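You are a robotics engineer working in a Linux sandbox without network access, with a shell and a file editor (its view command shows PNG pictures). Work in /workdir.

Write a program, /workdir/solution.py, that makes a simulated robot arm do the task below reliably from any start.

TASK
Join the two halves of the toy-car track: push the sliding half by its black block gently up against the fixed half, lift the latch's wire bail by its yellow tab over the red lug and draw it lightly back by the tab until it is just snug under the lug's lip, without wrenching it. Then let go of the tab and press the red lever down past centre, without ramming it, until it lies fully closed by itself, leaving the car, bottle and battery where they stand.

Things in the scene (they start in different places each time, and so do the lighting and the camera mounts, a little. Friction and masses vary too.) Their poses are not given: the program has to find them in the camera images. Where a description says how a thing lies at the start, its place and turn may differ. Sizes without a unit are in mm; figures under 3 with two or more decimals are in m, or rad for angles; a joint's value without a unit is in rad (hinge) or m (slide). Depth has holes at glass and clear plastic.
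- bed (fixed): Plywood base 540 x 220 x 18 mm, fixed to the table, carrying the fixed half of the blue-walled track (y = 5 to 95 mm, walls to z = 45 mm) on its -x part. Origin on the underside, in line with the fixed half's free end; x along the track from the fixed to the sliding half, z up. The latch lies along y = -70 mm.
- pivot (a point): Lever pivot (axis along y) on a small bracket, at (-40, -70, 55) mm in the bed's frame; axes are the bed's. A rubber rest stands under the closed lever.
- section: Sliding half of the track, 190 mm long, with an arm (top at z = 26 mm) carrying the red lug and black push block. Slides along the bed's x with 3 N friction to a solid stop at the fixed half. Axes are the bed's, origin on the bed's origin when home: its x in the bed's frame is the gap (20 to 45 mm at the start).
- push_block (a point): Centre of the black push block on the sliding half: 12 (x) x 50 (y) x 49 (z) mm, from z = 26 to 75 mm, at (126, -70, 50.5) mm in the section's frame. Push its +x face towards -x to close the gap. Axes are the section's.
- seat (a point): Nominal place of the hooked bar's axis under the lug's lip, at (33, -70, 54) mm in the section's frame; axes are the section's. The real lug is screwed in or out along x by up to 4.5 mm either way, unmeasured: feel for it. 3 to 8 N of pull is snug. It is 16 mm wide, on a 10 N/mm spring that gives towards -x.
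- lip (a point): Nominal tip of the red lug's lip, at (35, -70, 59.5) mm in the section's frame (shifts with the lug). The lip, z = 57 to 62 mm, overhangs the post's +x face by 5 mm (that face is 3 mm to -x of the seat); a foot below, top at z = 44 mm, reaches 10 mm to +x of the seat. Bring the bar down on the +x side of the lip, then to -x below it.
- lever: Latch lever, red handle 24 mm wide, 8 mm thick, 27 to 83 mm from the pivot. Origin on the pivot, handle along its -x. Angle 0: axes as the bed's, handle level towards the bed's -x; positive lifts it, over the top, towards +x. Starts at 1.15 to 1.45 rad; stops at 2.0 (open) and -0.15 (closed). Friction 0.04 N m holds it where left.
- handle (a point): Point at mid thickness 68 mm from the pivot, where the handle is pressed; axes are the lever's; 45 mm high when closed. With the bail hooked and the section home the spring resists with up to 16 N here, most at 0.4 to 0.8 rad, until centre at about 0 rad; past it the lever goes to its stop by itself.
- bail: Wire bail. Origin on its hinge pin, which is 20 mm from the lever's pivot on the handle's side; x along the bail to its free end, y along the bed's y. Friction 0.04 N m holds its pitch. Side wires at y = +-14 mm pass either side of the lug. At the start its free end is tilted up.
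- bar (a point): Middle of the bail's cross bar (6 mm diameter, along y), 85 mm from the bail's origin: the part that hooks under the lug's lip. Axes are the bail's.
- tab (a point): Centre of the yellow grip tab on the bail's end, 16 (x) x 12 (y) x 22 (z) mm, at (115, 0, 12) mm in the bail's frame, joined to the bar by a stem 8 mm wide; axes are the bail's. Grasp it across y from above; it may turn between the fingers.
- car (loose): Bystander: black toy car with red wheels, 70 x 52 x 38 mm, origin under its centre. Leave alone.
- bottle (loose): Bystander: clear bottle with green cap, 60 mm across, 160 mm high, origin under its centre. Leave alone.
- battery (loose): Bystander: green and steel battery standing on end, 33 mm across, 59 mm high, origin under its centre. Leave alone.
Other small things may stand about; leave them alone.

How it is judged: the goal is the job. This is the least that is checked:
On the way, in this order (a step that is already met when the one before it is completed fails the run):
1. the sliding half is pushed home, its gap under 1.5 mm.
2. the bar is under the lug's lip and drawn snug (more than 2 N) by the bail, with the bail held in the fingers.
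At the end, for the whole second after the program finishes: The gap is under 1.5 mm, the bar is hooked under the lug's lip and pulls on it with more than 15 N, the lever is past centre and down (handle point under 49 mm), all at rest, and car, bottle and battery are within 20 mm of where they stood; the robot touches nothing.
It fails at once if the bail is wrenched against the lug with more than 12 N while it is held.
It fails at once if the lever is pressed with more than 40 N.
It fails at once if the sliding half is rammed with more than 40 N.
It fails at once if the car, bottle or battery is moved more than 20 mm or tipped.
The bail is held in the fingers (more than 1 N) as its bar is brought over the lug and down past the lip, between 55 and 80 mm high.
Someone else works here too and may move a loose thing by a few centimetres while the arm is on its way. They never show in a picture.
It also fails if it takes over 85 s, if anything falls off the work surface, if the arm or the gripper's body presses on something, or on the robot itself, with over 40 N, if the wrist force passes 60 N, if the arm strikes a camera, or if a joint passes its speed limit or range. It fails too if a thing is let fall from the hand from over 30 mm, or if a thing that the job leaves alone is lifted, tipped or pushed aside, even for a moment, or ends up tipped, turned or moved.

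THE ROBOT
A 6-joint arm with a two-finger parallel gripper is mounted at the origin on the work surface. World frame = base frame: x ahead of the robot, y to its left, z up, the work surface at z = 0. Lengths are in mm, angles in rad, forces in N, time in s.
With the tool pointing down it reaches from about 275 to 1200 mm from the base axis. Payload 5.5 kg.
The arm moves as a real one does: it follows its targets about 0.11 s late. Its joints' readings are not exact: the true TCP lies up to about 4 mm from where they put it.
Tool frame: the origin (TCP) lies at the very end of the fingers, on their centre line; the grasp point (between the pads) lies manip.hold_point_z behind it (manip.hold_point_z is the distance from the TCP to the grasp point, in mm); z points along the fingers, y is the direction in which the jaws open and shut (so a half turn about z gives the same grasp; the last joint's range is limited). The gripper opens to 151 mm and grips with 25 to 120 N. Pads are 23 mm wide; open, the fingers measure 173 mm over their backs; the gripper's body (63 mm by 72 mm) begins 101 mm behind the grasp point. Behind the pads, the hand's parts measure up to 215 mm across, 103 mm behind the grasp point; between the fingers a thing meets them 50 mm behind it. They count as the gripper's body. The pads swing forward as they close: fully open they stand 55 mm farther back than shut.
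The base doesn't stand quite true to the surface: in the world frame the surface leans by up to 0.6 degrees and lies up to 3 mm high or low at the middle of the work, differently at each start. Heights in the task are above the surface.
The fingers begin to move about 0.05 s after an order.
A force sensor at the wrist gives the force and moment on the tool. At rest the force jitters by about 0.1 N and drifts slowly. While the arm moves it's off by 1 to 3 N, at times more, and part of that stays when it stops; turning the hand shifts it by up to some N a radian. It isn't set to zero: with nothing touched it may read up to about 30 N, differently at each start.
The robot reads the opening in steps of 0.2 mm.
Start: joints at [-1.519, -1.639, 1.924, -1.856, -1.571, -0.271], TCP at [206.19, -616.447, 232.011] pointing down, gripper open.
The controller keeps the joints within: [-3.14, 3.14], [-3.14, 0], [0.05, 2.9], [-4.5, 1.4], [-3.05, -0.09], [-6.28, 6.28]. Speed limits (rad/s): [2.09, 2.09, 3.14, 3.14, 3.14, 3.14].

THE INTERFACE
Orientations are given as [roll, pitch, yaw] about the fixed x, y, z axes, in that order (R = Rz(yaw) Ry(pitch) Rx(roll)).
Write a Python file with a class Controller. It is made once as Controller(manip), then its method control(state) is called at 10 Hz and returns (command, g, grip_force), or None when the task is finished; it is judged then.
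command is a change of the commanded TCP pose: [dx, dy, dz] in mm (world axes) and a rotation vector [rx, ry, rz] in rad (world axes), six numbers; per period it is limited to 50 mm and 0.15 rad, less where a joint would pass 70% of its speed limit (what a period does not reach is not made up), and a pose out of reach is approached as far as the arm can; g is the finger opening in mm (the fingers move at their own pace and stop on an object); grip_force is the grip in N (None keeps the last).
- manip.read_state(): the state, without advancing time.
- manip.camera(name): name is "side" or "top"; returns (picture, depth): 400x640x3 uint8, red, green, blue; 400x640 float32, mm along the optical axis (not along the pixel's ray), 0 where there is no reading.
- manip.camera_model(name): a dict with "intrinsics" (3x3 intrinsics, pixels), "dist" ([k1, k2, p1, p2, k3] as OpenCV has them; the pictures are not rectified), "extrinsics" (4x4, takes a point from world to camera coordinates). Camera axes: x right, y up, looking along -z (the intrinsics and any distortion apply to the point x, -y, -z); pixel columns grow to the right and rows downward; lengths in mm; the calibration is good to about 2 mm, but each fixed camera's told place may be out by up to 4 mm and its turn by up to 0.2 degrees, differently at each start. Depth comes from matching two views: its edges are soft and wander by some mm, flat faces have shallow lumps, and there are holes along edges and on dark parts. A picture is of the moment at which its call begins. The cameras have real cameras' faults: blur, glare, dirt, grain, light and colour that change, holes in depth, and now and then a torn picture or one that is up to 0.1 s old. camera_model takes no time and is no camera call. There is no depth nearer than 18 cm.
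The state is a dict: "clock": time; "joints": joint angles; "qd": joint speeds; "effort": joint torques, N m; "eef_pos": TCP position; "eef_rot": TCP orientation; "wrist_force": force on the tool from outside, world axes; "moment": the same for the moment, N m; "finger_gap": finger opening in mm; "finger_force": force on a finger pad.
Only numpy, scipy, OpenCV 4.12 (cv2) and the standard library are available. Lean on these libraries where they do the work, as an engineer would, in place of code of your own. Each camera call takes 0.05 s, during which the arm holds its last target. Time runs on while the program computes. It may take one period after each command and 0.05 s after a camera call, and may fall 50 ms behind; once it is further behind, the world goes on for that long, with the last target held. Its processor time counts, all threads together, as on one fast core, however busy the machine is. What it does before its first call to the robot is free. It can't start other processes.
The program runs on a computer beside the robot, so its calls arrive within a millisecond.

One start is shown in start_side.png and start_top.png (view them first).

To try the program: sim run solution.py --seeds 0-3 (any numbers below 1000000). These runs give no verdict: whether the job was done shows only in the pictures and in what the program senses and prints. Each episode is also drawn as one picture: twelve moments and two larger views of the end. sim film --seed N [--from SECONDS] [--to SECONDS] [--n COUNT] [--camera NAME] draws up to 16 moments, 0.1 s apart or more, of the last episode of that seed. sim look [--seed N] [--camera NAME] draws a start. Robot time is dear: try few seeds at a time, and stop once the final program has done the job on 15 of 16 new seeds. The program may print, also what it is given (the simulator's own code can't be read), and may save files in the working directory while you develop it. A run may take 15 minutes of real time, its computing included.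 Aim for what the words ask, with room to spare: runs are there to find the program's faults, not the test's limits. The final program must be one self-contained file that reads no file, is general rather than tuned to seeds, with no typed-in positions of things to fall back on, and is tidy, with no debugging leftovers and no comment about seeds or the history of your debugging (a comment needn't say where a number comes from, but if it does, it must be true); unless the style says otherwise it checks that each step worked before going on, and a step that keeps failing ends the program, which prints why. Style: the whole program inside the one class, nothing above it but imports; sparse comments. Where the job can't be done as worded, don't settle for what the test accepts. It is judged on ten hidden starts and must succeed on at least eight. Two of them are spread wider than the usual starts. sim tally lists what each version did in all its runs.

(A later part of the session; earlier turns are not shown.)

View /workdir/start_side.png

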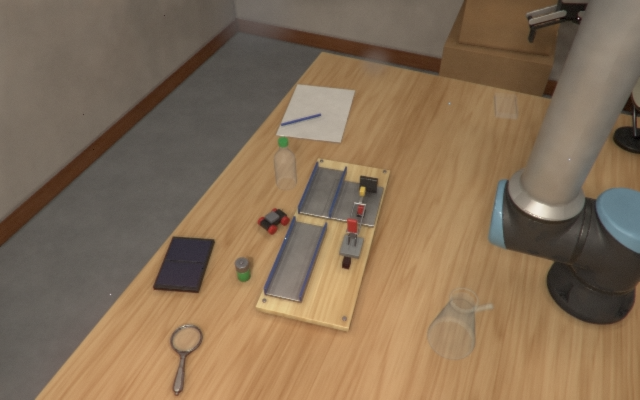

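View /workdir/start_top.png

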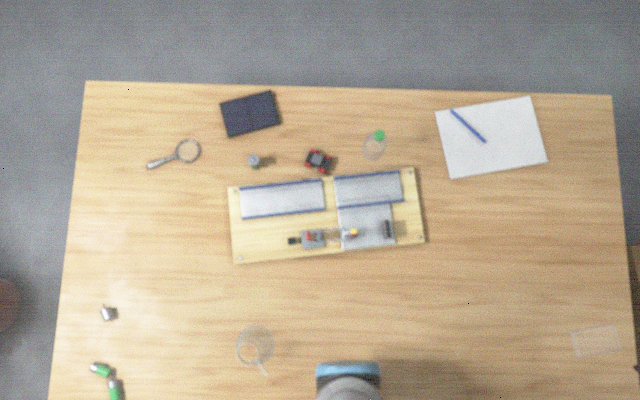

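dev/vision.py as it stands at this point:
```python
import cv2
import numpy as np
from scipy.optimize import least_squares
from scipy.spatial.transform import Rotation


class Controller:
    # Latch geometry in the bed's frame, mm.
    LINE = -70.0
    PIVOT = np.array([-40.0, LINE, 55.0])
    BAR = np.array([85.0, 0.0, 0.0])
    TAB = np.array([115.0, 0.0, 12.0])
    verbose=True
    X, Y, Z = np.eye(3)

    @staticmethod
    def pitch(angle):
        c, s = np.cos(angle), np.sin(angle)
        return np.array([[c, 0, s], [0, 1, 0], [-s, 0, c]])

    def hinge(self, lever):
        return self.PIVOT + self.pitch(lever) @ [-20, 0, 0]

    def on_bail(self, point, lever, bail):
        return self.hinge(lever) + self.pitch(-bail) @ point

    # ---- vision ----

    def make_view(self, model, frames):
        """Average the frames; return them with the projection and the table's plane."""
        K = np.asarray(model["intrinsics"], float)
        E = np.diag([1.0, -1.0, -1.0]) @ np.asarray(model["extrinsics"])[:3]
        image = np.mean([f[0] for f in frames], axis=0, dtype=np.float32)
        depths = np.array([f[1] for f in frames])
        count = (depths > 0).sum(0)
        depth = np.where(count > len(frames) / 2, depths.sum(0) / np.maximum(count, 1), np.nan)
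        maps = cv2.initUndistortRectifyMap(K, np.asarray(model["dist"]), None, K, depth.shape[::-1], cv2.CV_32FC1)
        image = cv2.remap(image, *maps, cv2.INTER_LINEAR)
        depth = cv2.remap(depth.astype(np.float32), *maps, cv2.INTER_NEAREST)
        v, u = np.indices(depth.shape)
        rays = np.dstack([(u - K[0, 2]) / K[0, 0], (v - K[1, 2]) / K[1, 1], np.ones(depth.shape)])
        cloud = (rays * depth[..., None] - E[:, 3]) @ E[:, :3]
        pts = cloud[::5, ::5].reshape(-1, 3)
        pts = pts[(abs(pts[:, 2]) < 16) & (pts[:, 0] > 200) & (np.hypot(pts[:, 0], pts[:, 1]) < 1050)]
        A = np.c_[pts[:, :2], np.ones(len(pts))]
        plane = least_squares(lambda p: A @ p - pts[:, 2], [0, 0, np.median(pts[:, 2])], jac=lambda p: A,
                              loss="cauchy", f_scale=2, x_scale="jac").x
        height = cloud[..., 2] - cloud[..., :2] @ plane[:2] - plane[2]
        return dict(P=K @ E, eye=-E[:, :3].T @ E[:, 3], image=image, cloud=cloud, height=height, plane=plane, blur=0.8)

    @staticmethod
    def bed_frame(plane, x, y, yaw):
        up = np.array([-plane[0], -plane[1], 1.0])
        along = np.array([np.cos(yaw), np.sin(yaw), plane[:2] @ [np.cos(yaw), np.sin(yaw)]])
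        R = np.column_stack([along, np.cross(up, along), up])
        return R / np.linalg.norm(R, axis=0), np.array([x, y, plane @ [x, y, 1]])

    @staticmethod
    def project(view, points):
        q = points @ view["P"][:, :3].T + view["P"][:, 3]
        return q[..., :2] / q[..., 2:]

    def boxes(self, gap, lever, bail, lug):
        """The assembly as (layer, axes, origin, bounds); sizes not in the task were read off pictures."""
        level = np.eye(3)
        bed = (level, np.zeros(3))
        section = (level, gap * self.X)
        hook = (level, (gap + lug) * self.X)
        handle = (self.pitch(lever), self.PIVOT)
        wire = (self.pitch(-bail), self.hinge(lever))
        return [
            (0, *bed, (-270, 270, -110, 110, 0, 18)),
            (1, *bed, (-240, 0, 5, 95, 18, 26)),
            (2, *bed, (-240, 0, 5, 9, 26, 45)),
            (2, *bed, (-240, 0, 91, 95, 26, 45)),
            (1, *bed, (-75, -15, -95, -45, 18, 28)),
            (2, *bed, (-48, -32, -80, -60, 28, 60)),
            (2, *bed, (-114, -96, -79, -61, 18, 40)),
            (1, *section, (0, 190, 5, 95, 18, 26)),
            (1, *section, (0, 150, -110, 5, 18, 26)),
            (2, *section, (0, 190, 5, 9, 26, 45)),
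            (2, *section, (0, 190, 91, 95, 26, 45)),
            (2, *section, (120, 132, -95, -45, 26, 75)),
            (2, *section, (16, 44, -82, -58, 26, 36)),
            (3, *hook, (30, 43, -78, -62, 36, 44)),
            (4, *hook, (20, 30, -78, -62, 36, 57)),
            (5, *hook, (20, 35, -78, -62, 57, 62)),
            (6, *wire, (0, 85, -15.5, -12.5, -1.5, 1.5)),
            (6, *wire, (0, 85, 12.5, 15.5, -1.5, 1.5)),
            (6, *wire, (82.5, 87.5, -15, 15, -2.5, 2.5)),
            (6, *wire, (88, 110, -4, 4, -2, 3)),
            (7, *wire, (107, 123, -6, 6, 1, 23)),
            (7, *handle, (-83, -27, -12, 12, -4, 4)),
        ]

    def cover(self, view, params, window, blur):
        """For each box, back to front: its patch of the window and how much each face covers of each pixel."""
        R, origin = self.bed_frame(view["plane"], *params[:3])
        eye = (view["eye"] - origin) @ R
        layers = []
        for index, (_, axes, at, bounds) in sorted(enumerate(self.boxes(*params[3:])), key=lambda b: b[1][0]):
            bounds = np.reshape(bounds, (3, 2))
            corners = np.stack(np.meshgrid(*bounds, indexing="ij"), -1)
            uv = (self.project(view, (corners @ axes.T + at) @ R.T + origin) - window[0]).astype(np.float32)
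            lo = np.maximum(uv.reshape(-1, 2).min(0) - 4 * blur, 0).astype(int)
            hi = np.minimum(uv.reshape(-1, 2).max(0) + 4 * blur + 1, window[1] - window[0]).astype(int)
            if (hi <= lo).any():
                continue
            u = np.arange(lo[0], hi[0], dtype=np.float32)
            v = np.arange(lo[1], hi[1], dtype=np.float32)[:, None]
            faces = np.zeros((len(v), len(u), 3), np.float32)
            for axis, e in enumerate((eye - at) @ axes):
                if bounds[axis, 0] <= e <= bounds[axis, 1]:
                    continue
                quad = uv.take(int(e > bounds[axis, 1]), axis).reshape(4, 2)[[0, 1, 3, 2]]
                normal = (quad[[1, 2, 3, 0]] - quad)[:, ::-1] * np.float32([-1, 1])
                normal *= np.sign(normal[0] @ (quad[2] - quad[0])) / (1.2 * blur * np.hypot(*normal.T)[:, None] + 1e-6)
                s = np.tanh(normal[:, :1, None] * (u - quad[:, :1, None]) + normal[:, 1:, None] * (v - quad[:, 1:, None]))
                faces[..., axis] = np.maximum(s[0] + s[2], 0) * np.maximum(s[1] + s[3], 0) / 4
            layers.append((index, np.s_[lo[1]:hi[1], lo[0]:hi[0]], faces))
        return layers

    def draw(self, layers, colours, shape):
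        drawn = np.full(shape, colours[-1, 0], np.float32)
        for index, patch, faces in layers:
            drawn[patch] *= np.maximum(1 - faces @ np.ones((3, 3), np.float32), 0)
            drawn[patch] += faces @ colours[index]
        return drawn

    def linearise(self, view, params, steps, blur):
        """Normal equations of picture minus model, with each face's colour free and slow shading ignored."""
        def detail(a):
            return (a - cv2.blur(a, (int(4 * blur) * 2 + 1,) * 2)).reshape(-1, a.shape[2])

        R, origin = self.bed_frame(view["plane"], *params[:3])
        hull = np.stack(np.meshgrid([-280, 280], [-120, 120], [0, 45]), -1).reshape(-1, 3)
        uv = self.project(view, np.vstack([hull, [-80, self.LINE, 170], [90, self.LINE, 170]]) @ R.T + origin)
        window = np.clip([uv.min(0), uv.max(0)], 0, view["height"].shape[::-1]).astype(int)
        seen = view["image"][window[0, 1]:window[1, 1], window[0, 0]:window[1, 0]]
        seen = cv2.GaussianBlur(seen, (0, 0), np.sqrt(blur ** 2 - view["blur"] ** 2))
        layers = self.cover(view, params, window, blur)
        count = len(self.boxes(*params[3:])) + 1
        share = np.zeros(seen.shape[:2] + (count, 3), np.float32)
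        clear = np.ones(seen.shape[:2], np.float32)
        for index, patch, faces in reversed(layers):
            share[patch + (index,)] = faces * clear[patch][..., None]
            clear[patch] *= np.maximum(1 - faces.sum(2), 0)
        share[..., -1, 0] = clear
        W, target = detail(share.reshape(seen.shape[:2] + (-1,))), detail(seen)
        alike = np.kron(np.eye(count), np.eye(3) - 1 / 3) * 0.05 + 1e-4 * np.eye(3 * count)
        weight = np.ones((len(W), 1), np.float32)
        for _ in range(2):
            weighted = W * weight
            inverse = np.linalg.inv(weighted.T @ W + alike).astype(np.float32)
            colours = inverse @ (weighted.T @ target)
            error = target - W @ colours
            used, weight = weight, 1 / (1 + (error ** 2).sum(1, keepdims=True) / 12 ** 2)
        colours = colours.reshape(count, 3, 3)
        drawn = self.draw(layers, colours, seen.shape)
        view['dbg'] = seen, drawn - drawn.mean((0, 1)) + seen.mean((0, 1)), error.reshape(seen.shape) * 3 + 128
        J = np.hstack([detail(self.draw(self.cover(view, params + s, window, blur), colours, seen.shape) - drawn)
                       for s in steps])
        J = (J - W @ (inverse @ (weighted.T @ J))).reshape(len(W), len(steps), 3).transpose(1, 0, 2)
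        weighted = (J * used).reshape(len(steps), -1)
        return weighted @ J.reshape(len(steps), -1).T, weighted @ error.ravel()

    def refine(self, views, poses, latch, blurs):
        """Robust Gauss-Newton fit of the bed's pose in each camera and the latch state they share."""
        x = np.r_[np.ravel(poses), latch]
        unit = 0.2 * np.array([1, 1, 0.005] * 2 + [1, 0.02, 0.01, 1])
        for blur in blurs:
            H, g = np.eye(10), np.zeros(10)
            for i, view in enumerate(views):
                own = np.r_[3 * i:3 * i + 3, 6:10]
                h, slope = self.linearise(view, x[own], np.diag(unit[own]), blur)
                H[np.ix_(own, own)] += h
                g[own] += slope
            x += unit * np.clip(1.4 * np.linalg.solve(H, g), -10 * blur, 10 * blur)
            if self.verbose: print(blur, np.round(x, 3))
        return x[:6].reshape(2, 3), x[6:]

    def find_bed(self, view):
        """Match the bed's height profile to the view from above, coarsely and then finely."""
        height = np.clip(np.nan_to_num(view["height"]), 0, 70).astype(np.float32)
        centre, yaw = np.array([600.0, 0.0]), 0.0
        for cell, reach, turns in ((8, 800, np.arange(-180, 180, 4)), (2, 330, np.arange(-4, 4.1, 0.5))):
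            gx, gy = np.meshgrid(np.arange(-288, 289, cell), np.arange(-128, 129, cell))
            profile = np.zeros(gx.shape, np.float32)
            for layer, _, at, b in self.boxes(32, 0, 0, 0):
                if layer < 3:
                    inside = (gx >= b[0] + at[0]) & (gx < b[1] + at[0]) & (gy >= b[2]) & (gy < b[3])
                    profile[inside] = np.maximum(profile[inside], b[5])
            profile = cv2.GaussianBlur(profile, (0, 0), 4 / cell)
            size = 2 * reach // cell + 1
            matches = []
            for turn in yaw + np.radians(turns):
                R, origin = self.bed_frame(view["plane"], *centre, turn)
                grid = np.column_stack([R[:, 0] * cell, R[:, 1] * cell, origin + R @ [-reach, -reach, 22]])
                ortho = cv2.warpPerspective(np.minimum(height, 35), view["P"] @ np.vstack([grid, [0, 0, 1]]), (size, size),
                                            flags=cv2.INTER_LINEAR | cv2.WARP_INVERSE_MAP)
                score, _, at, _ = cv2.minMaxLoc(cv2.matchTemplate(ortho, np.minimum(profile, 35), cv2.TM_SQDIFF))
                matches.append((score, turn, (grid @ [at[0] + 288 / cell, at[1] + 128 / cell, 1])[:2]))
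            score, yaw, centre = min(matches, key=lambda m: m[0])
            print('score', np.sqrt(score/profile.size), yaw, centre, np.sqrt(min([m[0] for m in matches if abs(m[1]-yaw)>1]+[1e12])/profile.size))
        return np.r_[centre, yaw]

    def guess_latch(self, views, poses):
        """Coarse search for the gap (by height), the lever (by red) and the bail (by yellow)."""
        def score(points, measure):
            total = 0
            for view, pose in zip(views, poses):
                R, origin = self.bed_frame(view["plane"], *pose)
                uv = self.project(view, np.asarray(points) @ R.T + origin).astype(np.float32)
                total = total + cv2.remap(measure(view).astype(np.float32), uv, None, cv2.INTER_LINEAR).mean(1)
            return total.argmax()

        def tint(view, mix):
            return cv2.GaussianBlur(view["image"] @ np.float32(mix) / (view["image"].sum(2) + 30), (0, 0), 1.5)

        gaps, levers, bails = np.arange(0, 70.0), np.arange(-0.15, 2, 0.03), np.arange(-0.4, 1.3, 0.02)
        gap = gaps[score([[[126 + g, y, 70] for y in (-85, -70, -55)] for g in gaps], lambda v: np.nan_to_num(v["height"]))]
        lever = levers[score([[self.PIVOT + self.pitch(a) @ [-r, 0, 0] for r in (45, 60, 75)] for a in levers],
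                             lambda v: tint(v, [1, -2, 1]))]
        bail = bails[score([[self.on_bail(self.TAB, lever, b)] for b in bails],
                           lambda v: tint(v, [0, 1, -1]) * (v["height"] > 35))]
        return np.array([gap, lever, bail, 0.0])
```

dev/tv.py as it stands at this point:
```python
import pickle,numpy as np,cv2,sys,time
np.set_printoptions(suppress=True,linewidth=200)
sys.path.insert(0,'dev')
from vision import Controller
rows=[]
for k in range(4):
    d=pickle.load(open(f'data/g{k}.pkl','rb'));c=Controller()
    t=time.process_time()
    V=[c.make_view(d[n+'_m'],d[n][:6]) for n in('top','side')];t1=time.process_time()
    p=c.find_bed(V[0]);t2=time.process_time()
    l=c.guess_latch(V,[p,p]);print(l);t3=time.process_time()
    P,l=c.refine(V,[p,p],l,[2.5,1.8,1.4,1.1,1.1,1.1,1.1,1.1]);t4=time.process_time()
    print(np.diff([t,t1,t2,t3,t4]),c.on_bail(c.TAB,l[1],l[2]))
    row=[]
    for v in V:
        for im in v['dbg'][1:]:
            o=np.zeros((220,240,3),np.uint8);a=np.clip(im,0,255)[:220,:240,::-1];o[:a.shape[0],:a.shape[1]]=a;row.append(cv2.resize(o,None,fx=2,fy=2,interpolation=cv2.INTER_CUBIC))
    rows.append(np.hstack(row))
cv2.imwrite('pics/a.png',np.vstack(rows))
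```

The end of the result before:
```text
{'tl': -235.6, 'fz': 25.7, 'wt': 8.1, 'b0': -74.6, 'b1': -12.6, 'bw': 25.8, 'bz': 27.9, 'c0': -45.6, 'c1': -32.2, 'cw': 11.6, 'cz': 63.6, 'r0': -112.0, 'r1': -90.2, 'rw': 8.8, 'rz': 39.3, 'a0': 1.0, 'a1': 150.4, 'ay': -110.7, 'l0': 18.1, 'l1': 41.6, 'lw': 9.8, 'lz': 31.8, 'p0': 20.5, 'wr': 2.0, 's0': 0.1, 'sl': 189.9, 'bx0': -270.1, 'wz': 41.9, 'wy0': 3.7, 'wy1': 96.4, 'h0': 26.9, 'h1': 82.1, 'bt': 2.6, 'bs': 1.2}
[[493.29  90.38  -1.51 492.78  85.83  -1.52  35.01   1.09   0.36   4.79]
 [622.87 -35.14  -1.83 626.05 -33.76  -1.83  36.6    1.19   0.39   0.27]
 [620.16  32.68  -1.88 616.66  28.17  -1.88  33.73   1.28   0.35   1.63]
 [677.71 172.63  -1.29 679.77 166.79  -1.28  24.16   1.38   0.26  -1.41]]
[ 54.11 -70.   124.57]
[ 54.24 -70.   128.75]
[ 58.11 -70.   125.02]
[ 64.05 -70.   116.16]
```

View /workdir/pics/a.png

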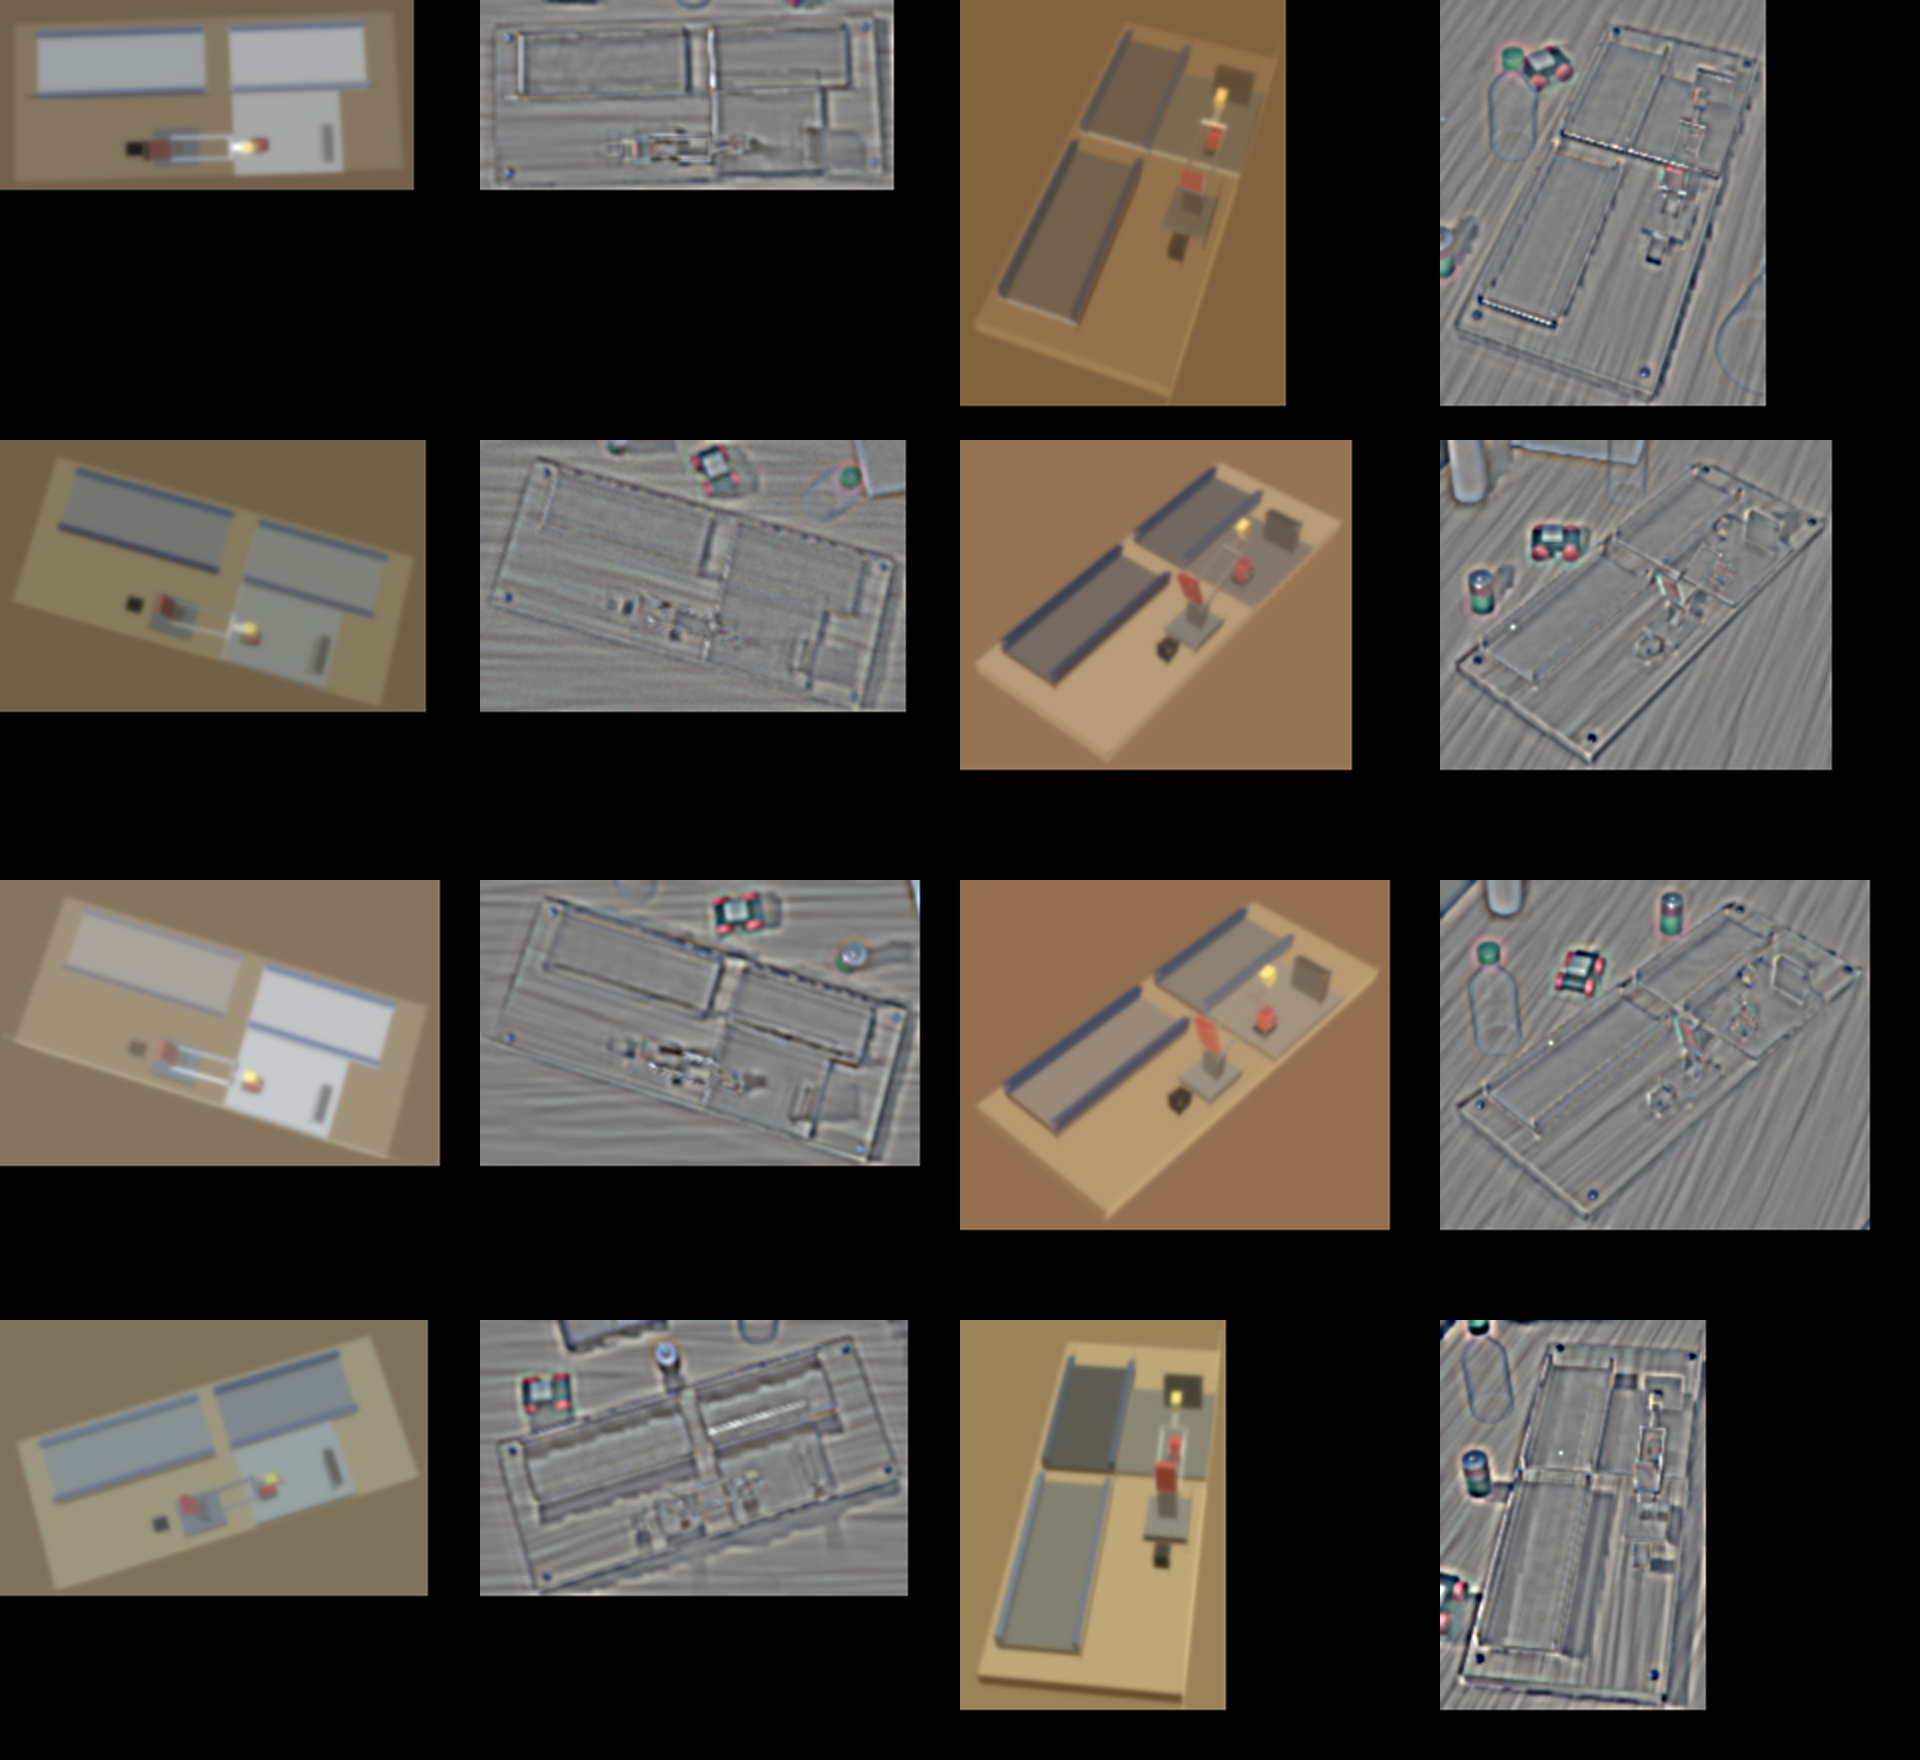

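```bash
cd /workdir; cat > dev/ov.py <<'E'
import pickle,numpy as np,cv2,sys,time,glob,itertools
sys.path.insert(0,'dev')
from vision import Controller
c=Controller()
X=np.array([[493.29,90.38,-1.514,492.78,85.83,-1.516,35.01,1.09,0.36,4.79],[620.16,32.68,-1.877,616.66,28.17,-1.88,33.73,1.28,0.35,1.63]])
rows=[]
for k,x in zip((0,2),X):
    d=pickle.load(open(f'data/g{k}.pkl','rb'));row=[]
    for i,n in enumerate(('top','side')):
        v=c.make_view(d[n+'_m'],d[n]);R,o=c.bed_frame(v['plane'],*x[3*i:3*i+3])
        ctr=c.project(v,R@[20,-70,60]+o).astype(int)-[55,55];Z=8
        im=cv2.resize(v['image'][ctr[1]:ctr[1]+110,ctr[0]:ctr[0]+110,::-1].astype(np.uint8),None,fx=Z,fy=Z,interpolation=cv2.INTER_CUBIC)
        B=c.boxes(*x[6:])
        for j in (4,6,11,15,18,20,21):
            _,A,at,b=B[j];P=np.array(list(itertools.product(b[:2],b[2:4],b[4:])))
            uv=((c.project(v,(P@A.T+at)@R.T+o)-ctr+.5)*Z-.5)
            cv2.polylines(im,[cv2.convexHull(uv.astype(np.int32))],True,(0,255,0),1)
        row.append(im)
    rows.append(np.hstack(row))
cv2.imwrite('pics/a.png',np.vstack(rows))
E
python3 dev/ov.py
```

View /workdir/pics/a.png

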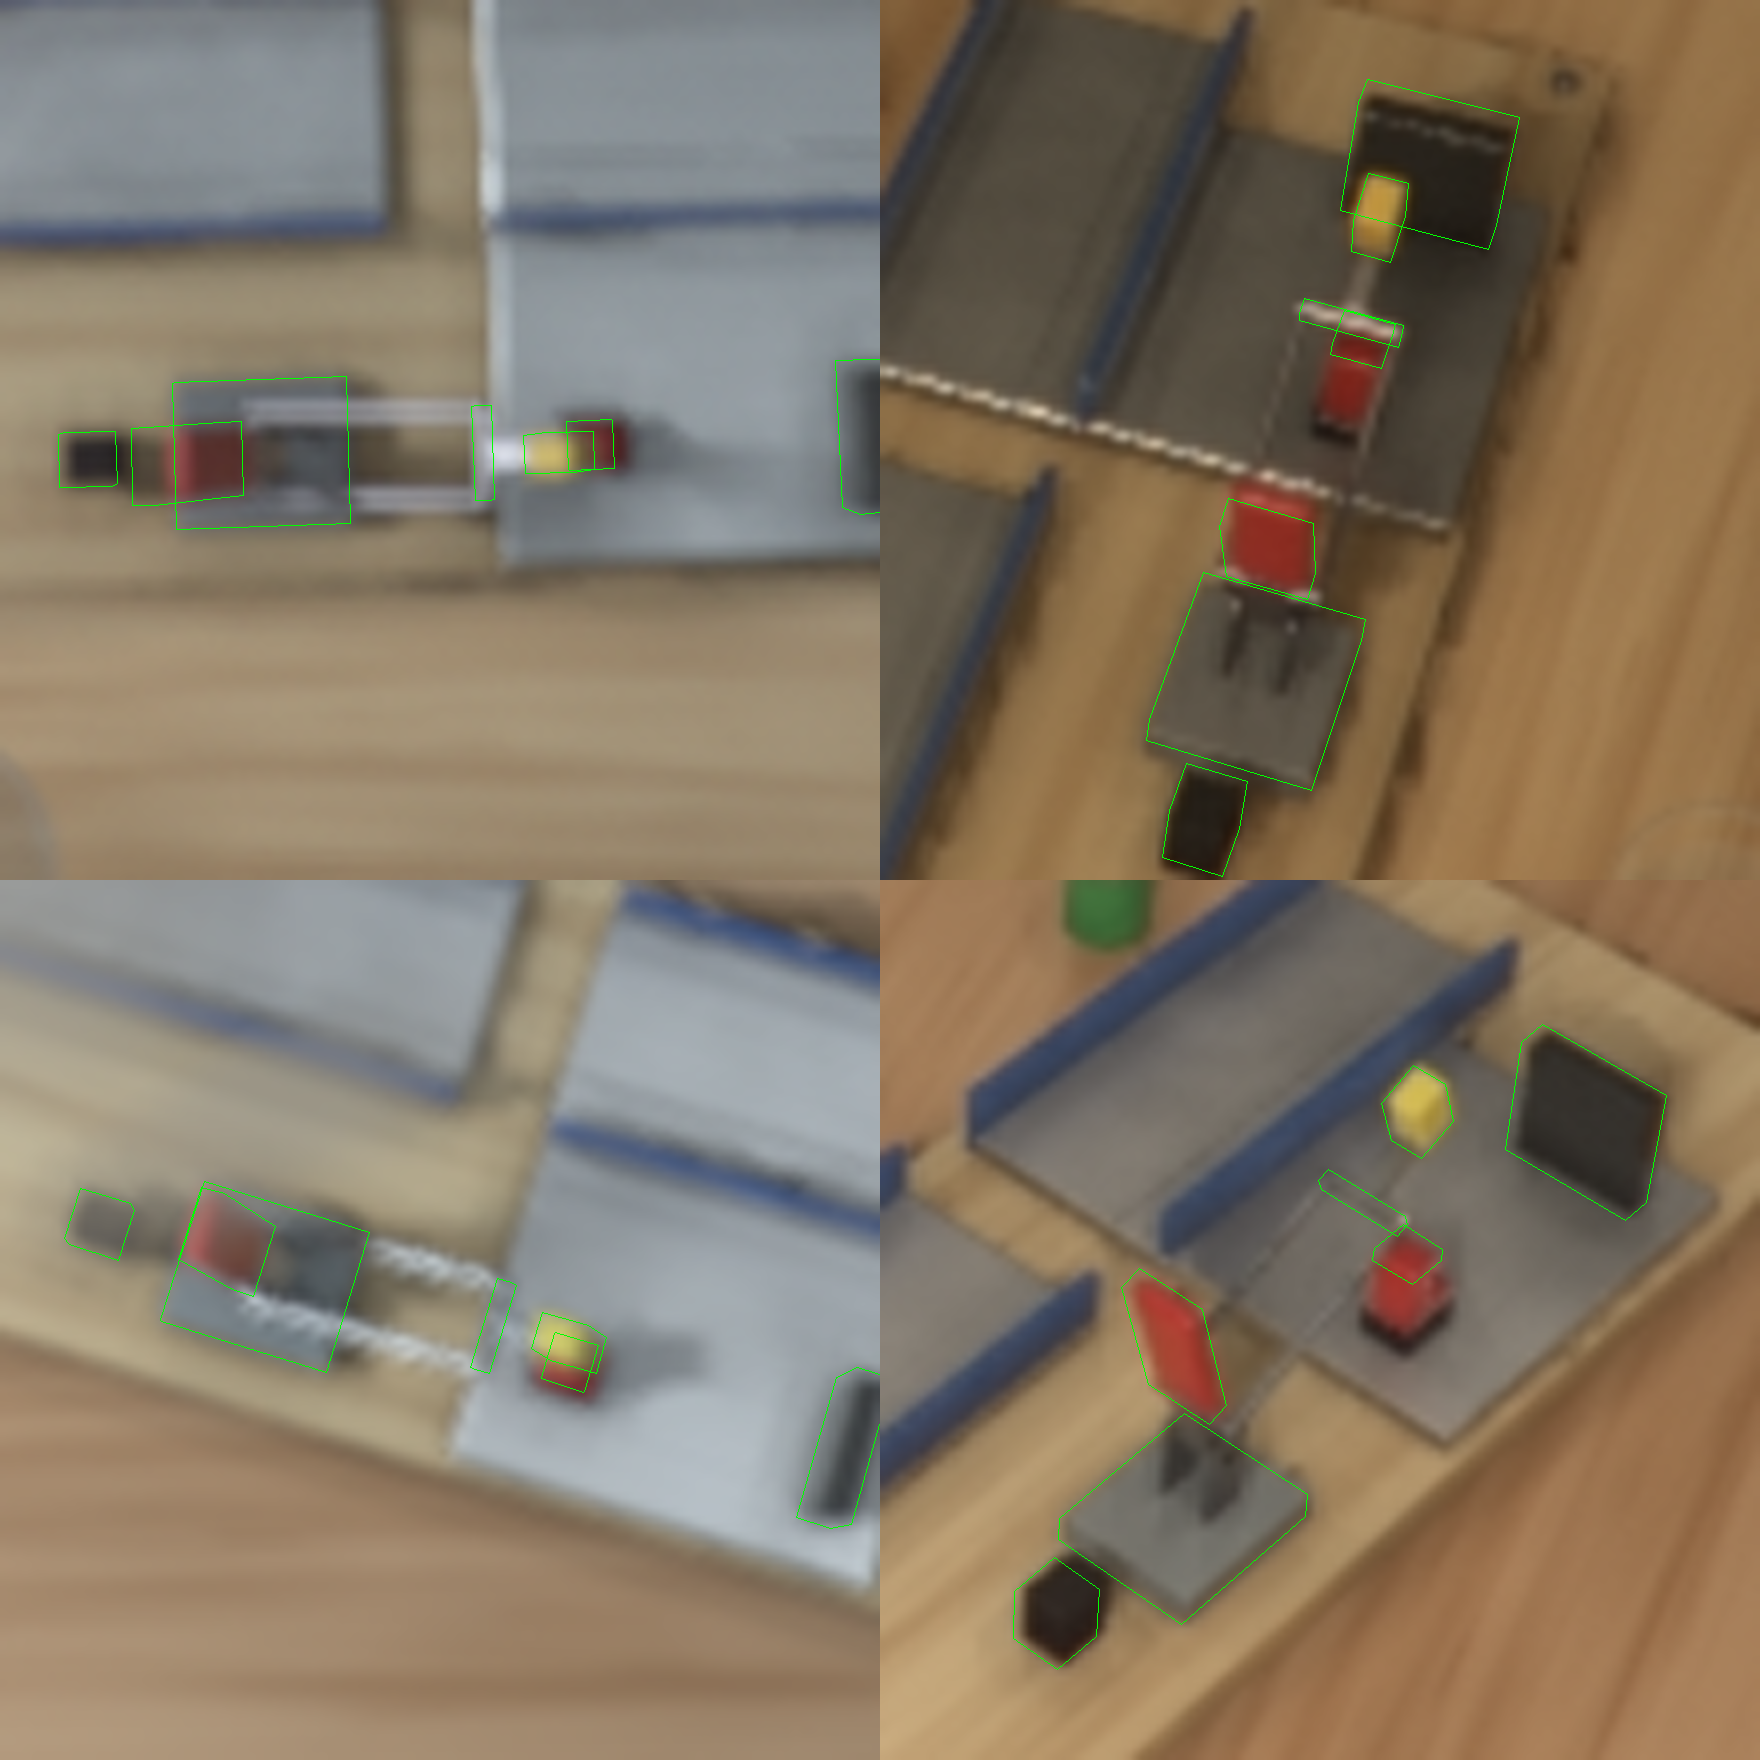

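```bash
cd /workdir; python3 - <<'E'
s=open('dev/vision.py').read()
a=s.index("    def boxes(");b=s.index("    def refine(")
s=s[:a]+'''    def boxes(self, gap, lever, bail, lug):
        """The assembly from the bottom up, as (axes, origin, bounds); sizes the task omits were read off pictures."""
        level = np.eye(3)
        bed = level, np.zeros(3)
        section = level, gap * self.X
        hook = level, (gap + lug) * self.X
        wire = self.pitch(-bail), self.hinge(lever)
        return [
            (*bed, (-270, 270, -110, 110, 0, 18)),
            (*section, (0, 150, -110, 5, 18, 26)),
            (*section, (0, 190, 5, 95, 18, 26)),
            (*section, (0, 190, 5, 11, 26, 45)),
            (*section, (0, 190, 89, 95, 26, 45)),
            (*bed, (-235, 0, 5, 95, 18, 26)),
            (*bed, (-235, 0, 5, 11, 26, 45)),
            (*bed, (-235, 0, 89, 95, 26, 45)),
            (*bed, (-75, -13, -95, -45, 18, 28)),
            (*bed, (-110, -92, -79, -61, 18, 40)),
            (*section, (120, 132, -95, -45, 26, 75)),
            (*section, (18, 42, -80, -60, 26, 34)),
            (*hook, (20, 43, -78, -62, 36, 44)),
            (*hook, (20, 33, -78, -62, 44, 62)),
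            (*wire, (0, 85, -16, -12, -2, 2)),
            (*wire, (0, 85, 12, 16, -2, 2)),
            (*wire, (82, 88, -16, 16, -3, 3)),
            (*wire, (88, 110, -4, 4, -2, 3)),
            (*wire, (107, 123, -6, 6, 1, 23)),
            (self.pitch(lever), self.PIVOT, (-83, -27, -12, 12, -4, 4)),
        ]

    def outline(self, view, pose, axes, at, bounds):
        R, origin = self.bed_frame(view["plane"], *pose)
        corners = np.array(list(product(bounds[:2], bounds[2:4], bounds[4:])))
        return self.project(view, (corners @ axes.T + at) @ R.T + origin)

    def labels(self, view, params, corner, size):
        """Which box shows where, four times finer than the picture."""
        image = np.zeros(4 * size[::-1], np.uint8)
        for index, box in enumerate(self.boxes(*params[3:]), 1):
            uv = (self.outline(view, params[:3], *box) - corner + 0.5) * 4 - 0.5
            cv2.fillConvexPoly(image, cv2.convexHull(np.int32(np.round(uv * 16))), index, shift=4)
        return image

    def linearise(self, view, params, steps, blur):
        """Normal equations of picture minus model, each box's colour being free."""
        def shrink(image):
            return cv2.GaussianBlur(cv2.resize(image, size, interpolation=cv2.INTER_AREA).astype(np.float32), (0, 0), blur)

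        uv = self.outline(view, params[:3], np.eye(3), 0, (-280, 280, -120, 120, 0, 100))
        corner, end = np.clip([uv.min(0), uv.max(0)], 0, view["height"].shape[::-1]).astype(int)
        size = end - corner
        seen = view["tint"][corner[1]:end[1], corner[0]:end[0]]
        seen = cv2.GaussianBlur(seen, (0, 0), np.sqrt(blur ** 2 - 1.0)).reshape(-1, 3)
        labels = self.labels(view, params, corner, size)
        W = np.stack([shrink(cv2.inRange(labels, i, i)).ravel() / 255 for i in range(len(self.boxes(*params[3:])) + 1)], 1)
        weight = np.ones((len(W), 1), np.float32)
        for _ in range(2):
            solve = np.linalg.inv((W * weight).T @ W + 0.01 * np.eye(W.shape[1])).astype(np.float32) @ (W * weight).T
            colours = solve @ (seen - 128) + 128
            error = seen - W @ colours
            weight = 1 / (1 + (error ** 2).sum(1, keepdims=True) / self.SC ** 2)
        table = np.zeros((256, 1, 3), np.uint8)
        table[:len(colours), 0] = np.clip(colours, 0, 255)
        view['dbg'] = [a.reshape(*size[::-1], 3) for a in (seen, seen, error * 2 + 128)]

        def drawn(p):
            return shrink(cv2.LUT(cv2.cvtColor(self.labels(view, p, corner, size), cv2.COLOR_GRAY2RGB), table))

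        J = np.hstack([(drawn(params + s) - drawn(params - s)).reshape(-1, 3) / 2 for s in steps])
        J = (J - W @ (solve @ J)).reshape(len(W), len(steps), 3).transpose(1, 0, 2)
        weighted = (J * weight).reshape(len(steps), -1)
        return weighted @ J.reshape(len(steps), -1).T, weighted @ error.ravel()

'''+s[b:]
s=s.replace("import cv2\n","from itertools import product\n\nimport cv2\n")
s=s.replace("unit = 0.2 * np.array","unit = np.array").replace("-10 * blur, 10 * blur","-2 * blur, 2 * blur")
s=s.replace("        return dict(P=","""        total = image.sum(2, keepdims=True) + 30
        tint = np.dstack([128 + 300 * (image[..., :2] - image[..., 1:]) / total, 128 + self.LW * np.log(total / 350)])
        return dict(tint=tint, P=""").replace("    verbose=True","    verbose=True;SC=20;LW=30")
s=s.replace("""for layer, _, at, b in self.boxes(32, 0, 0, 0):
                if layer < 3:""","""for _, at, b in self.boxes(32, 0, 0, 0)[:12]:
                if True:""")
open('dev/vision.py','w').write(s)
s=open('dev/tv.py').read()
s=s.replace("[2.5,1.8,1.4,1.1,1.1,1.1,1.1,1.1]","[2.5,1.8,1.4,1.2,1.2,1.2,1.2,1.2]")
open('dev/tv.py','w').write(s)
E
OMP_NUM_THREADS=1 OPENBLAS_NUM_THREADS=1 python3 dev/tv.py
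```

View /workdir/pics/a.png

```text
score 4.206748886918776 -1.53588974175501 [492.77056972  84.30495795] 6.7373118452977
score 3.0846230747300125 -1.5184364492350666 [492.33404894  88.28718381] 5179.122978386023
[33.    1.17  0.44  0.  ]
2.5 [491.841  88.851  -1.518 492.198  89.141  -1.521  36.37    1.212   0.438  -1.136]
1.8 [492.535  88.908  -1.518 492.613  89.107  -1.521  35.598   1.2     0.426  -0.175]
1.4 [492.562  88.974  -1.518 492.801  89.012  -1.521  35.483   1.203   0.426   0.305]
1.2 [492.628  88.993  -1.518 492.839  88.953  -1.521  35.456   1.201   0.423   0.382]
1.2 [492.597  89.028  -1.518 492.84   88.877  -1.521  35.49    1.199   0.42    0.315]
1.2 [492.613  89.038  -1.518 492.834  88.998  -1.521  35.513   1.201   0.427   0.488]
1.2 [492.614  89.077  -1.518 492.813  89.07   -1.521  35.578   1.202   0.425   0.546]
1.2 [492.606  89.033  -1.518 492.832  88.955  -1.521  35.51    1.201   0.426   0.496]
[0.0822744  0.17641651 0.02642917 1.35946166] [ 52.5283841  -70.         132.09607428]
score 5.143216645206264 -1.8151424220741028 [615.43612384 -37.00243301] 6.84199073931545
score 3.8083479166486494 -1.8325957145940461 [621.63979793 -36.77090322] 5179.122978386023
[33.    1.14  0.46  0.  ]
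2.5 [622.914 -35.445  -1.833 626.64  -33.395  -1.83   38.      1.221   0.448  -3.177]
1.8 [622.753 -35.745  -1.832 625.664 -34.881  -1.83   37.154   1.189   0.433  -2.465]
1.4 [623.077 -35.427  -1.833 626.124 -34.71   -1.83   37.899   1.197   0.431  -2.79 ]
1.2 [623.071 -35.419  -1.833 625.961 -34.424  -1.83   37.674   1.196   0.43   -2.372]
1.2 [623.053 -35.54   -1.833 625.957 -34.326  -1.829  37.495   1.198   0.432  -2.035]
1.2 [623.052 -35.446  -1.833 625.95  -34.24   -1.83   37.613   1.2     0.431  -1.959]
1.2 [622.979 -35.587  -1.833 625.915 -34.394  -1.829  37.393   1.197   0.434  -1.925]
1.2 [623.062 -35.481  -1.833 625.913 -34.31   -1.83   37.605   1.198   0.433  -2.044]
[0.08121066 0.17733245 0.025244   1.40141956] [ 52.06708534 -70.         132.7811122 ]
score 4.561488945845623 -1.8849555921538759 [617.49743517  27.81378212] 6.839726580267562
score 3.7191448304905292 -1.8849555921538759 [620.01819686  28.95046802] 5179.122978386023
[33.    1.32  0.36  0.  ]
2.5 [621.889  32.949  -1.882 615.018  26.233  -1.878  34.284   1.273   0.381  -0.969]
1.8 [621.152  31.838  -1.883 616.221  26.924  -1.881  34.478   1.277   0.378  -3.184]
1.4 [621.279  32.325  -1.881 615.837  26.79   -1.879  34.478   1.273   0.371  -2.81 ]
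1.2 [621.181  32.222  -1.881 615.952  26.718  -1.88   34.37    1.271   0.374  -2.664]
1.2 [621.162  32.158  -1.881 615.873  26.548  -1.88   34.327   1.267   0.376  -2.815]
1.2 [621.297  32.515  -1.881 616.019  26.953  -1.879  34.91    1.274   0.372  -3.04 ]
1.2 [621.276  32.333  -1.881 616.011  27.008  -1.881  34.646   1.275   0.374  -2.746]
1.2 [621.145  31.982  -1.881 615.861  26.692  -1.88   34.155   1.268   0.378  -2.539]
[0.06132509 0.17451962 0.02600353 1.58202578] [ 56.47604225 -70.         127.71477412]
score 5.0679177138483515 -1.2566370614359172 [677.42646053 176.44109257] 7.157855850294766
score 3.720827828429621 -1.2828170002158321 [678.7565047  172.53881415] 5179.122978386023
[26.    1.38  0.32  0.  ]
2.5 [677.046 172.962  -1.285 680.307 167.539  -1.281  24.46    1.367   0.306  -1.699]
1.8 [678.364 172.709  -1.284 680.746 165.044  -1.283  24.672   1.354   0.28   -1.378]
1.4 [678.625 172.969  -1.285 681.021 165.186  -1.284  24.767   1.355   0.275  -1.529]
1.2 [678.784 172.745  -1.285 681.119 165.002  -1.284  24.542   1.352   0.278  -1.906]
1.2 [678.768 172.825  -1.285 681.139 164.957  -1.284  24.583   1.352   0.27   -2.253]
1.2 [678.719 172.792  -1.285 681.174 164.877  -1.284  24.556   1.351   0.271  -2.417]
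1.2 [678.713 172.846  -1.285 681.149 164.947  -1.284  24.598   1.353   0.271  -2.385]
1.2 [678.766 172.764  -1.285 681.163 164.879  -1.284  24.535   1.351   0.274  -2.419]
[0.06064397 0.1770314  0.02723001 1.34010372] [ 63.11821047 -70.         117.16104714]
```

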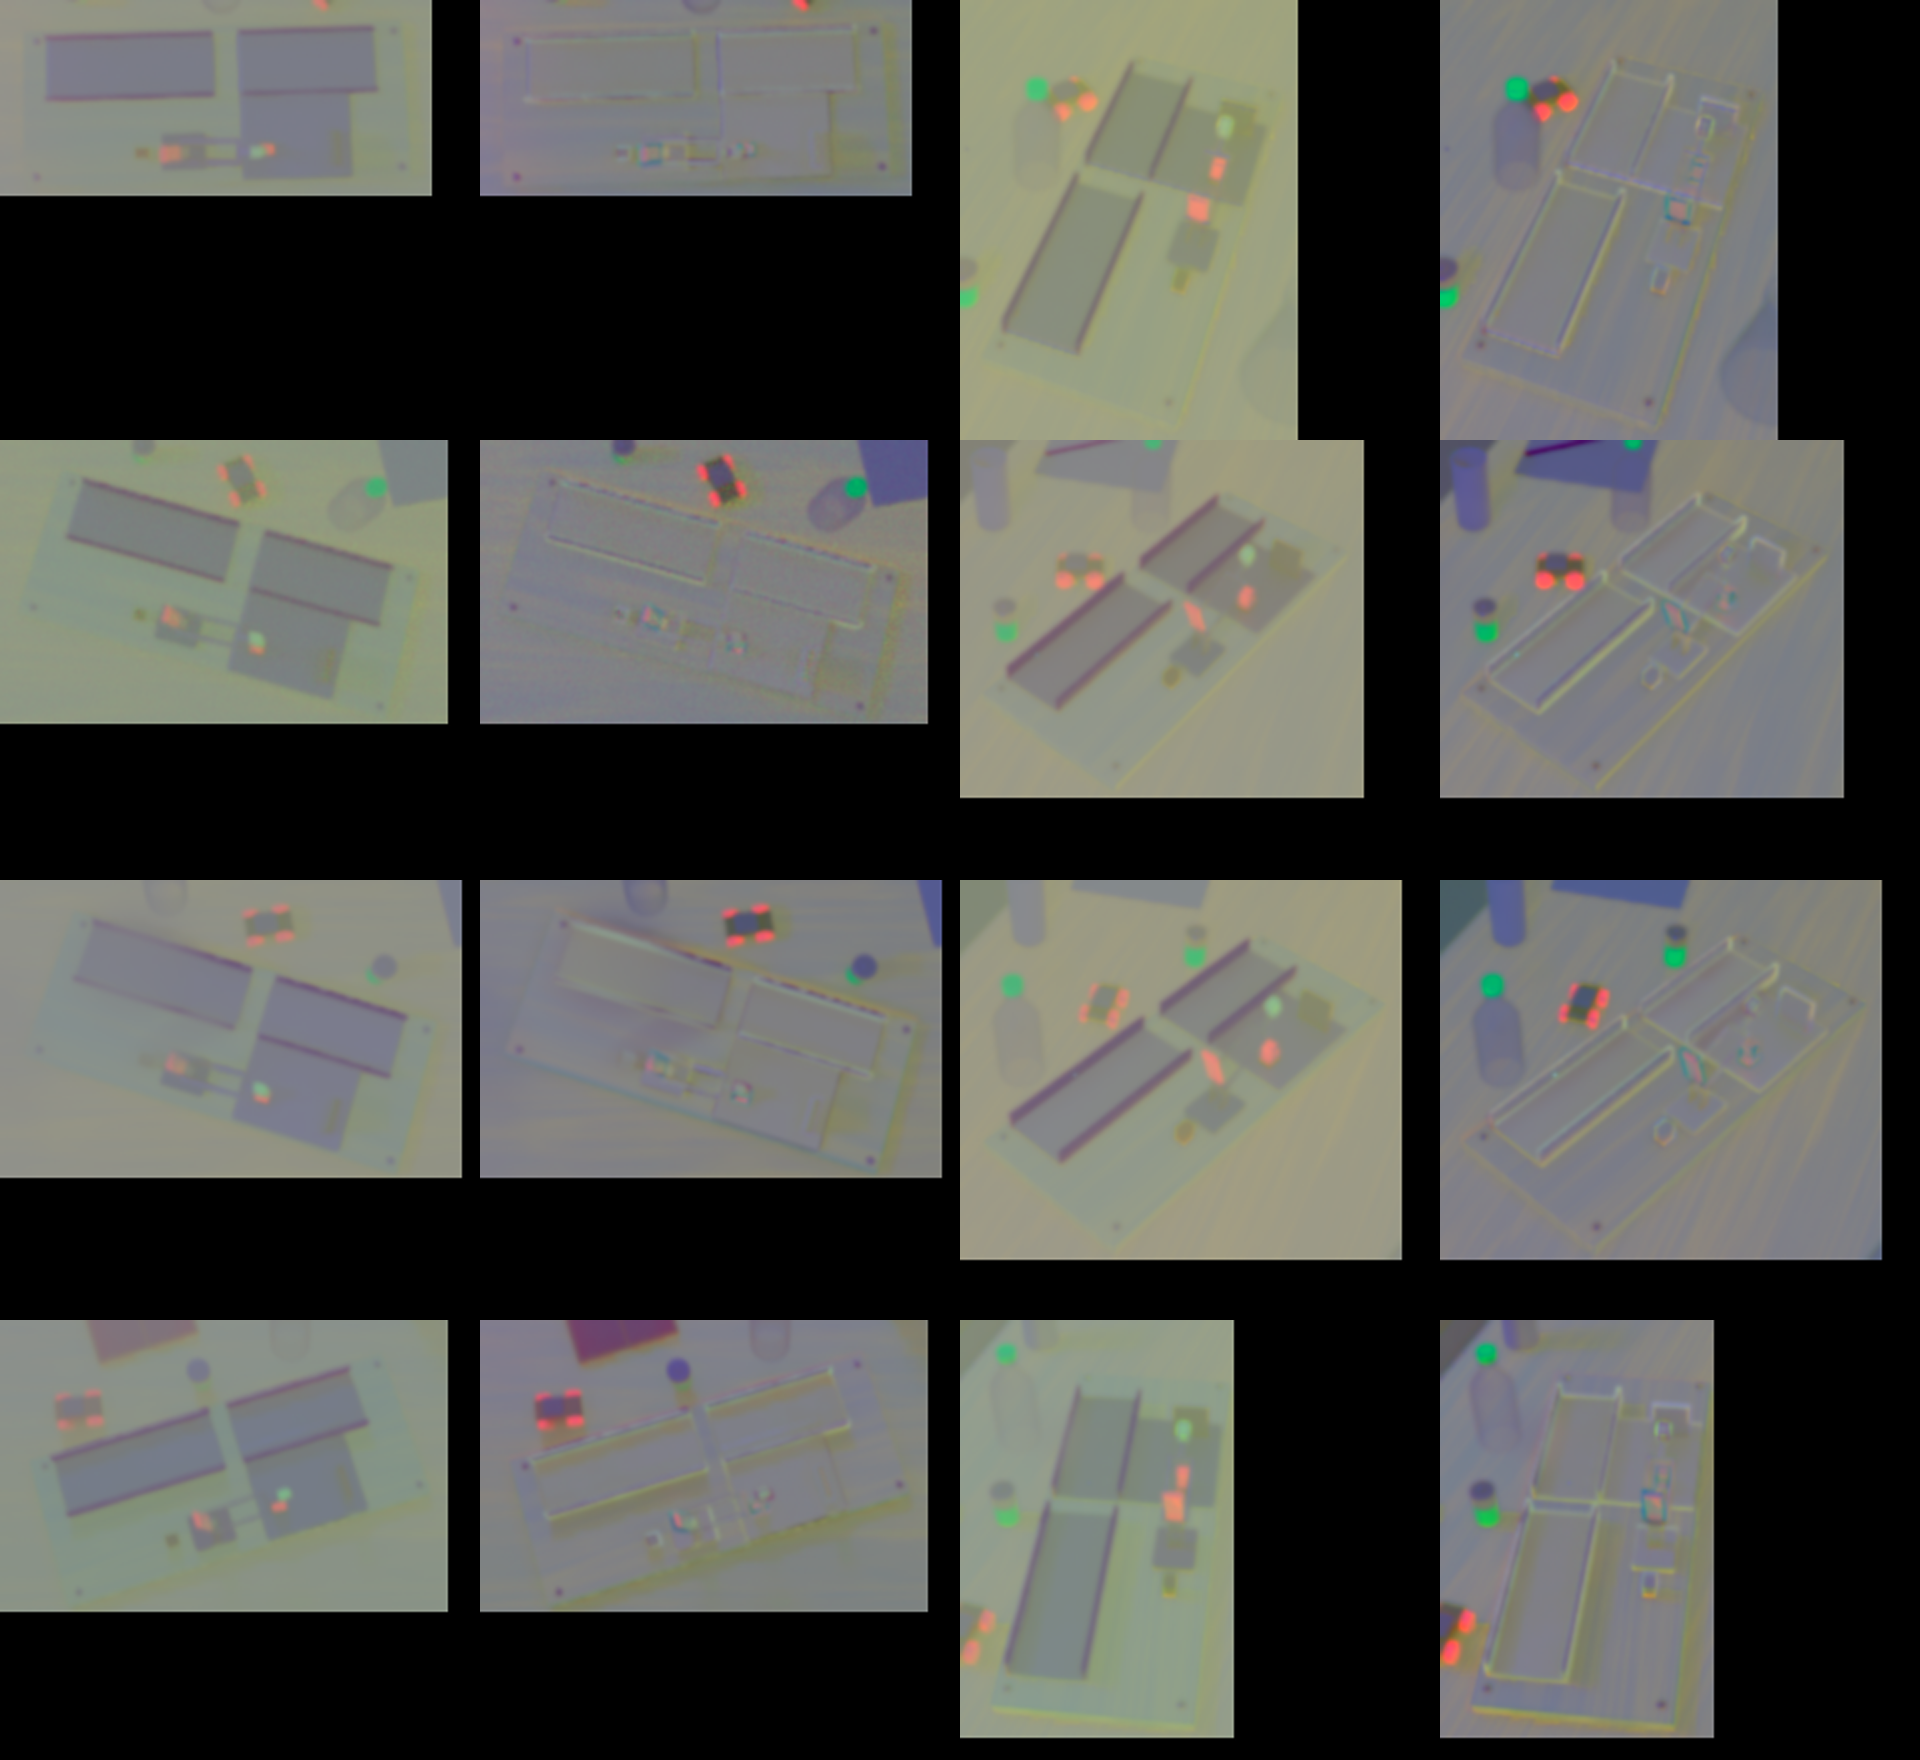

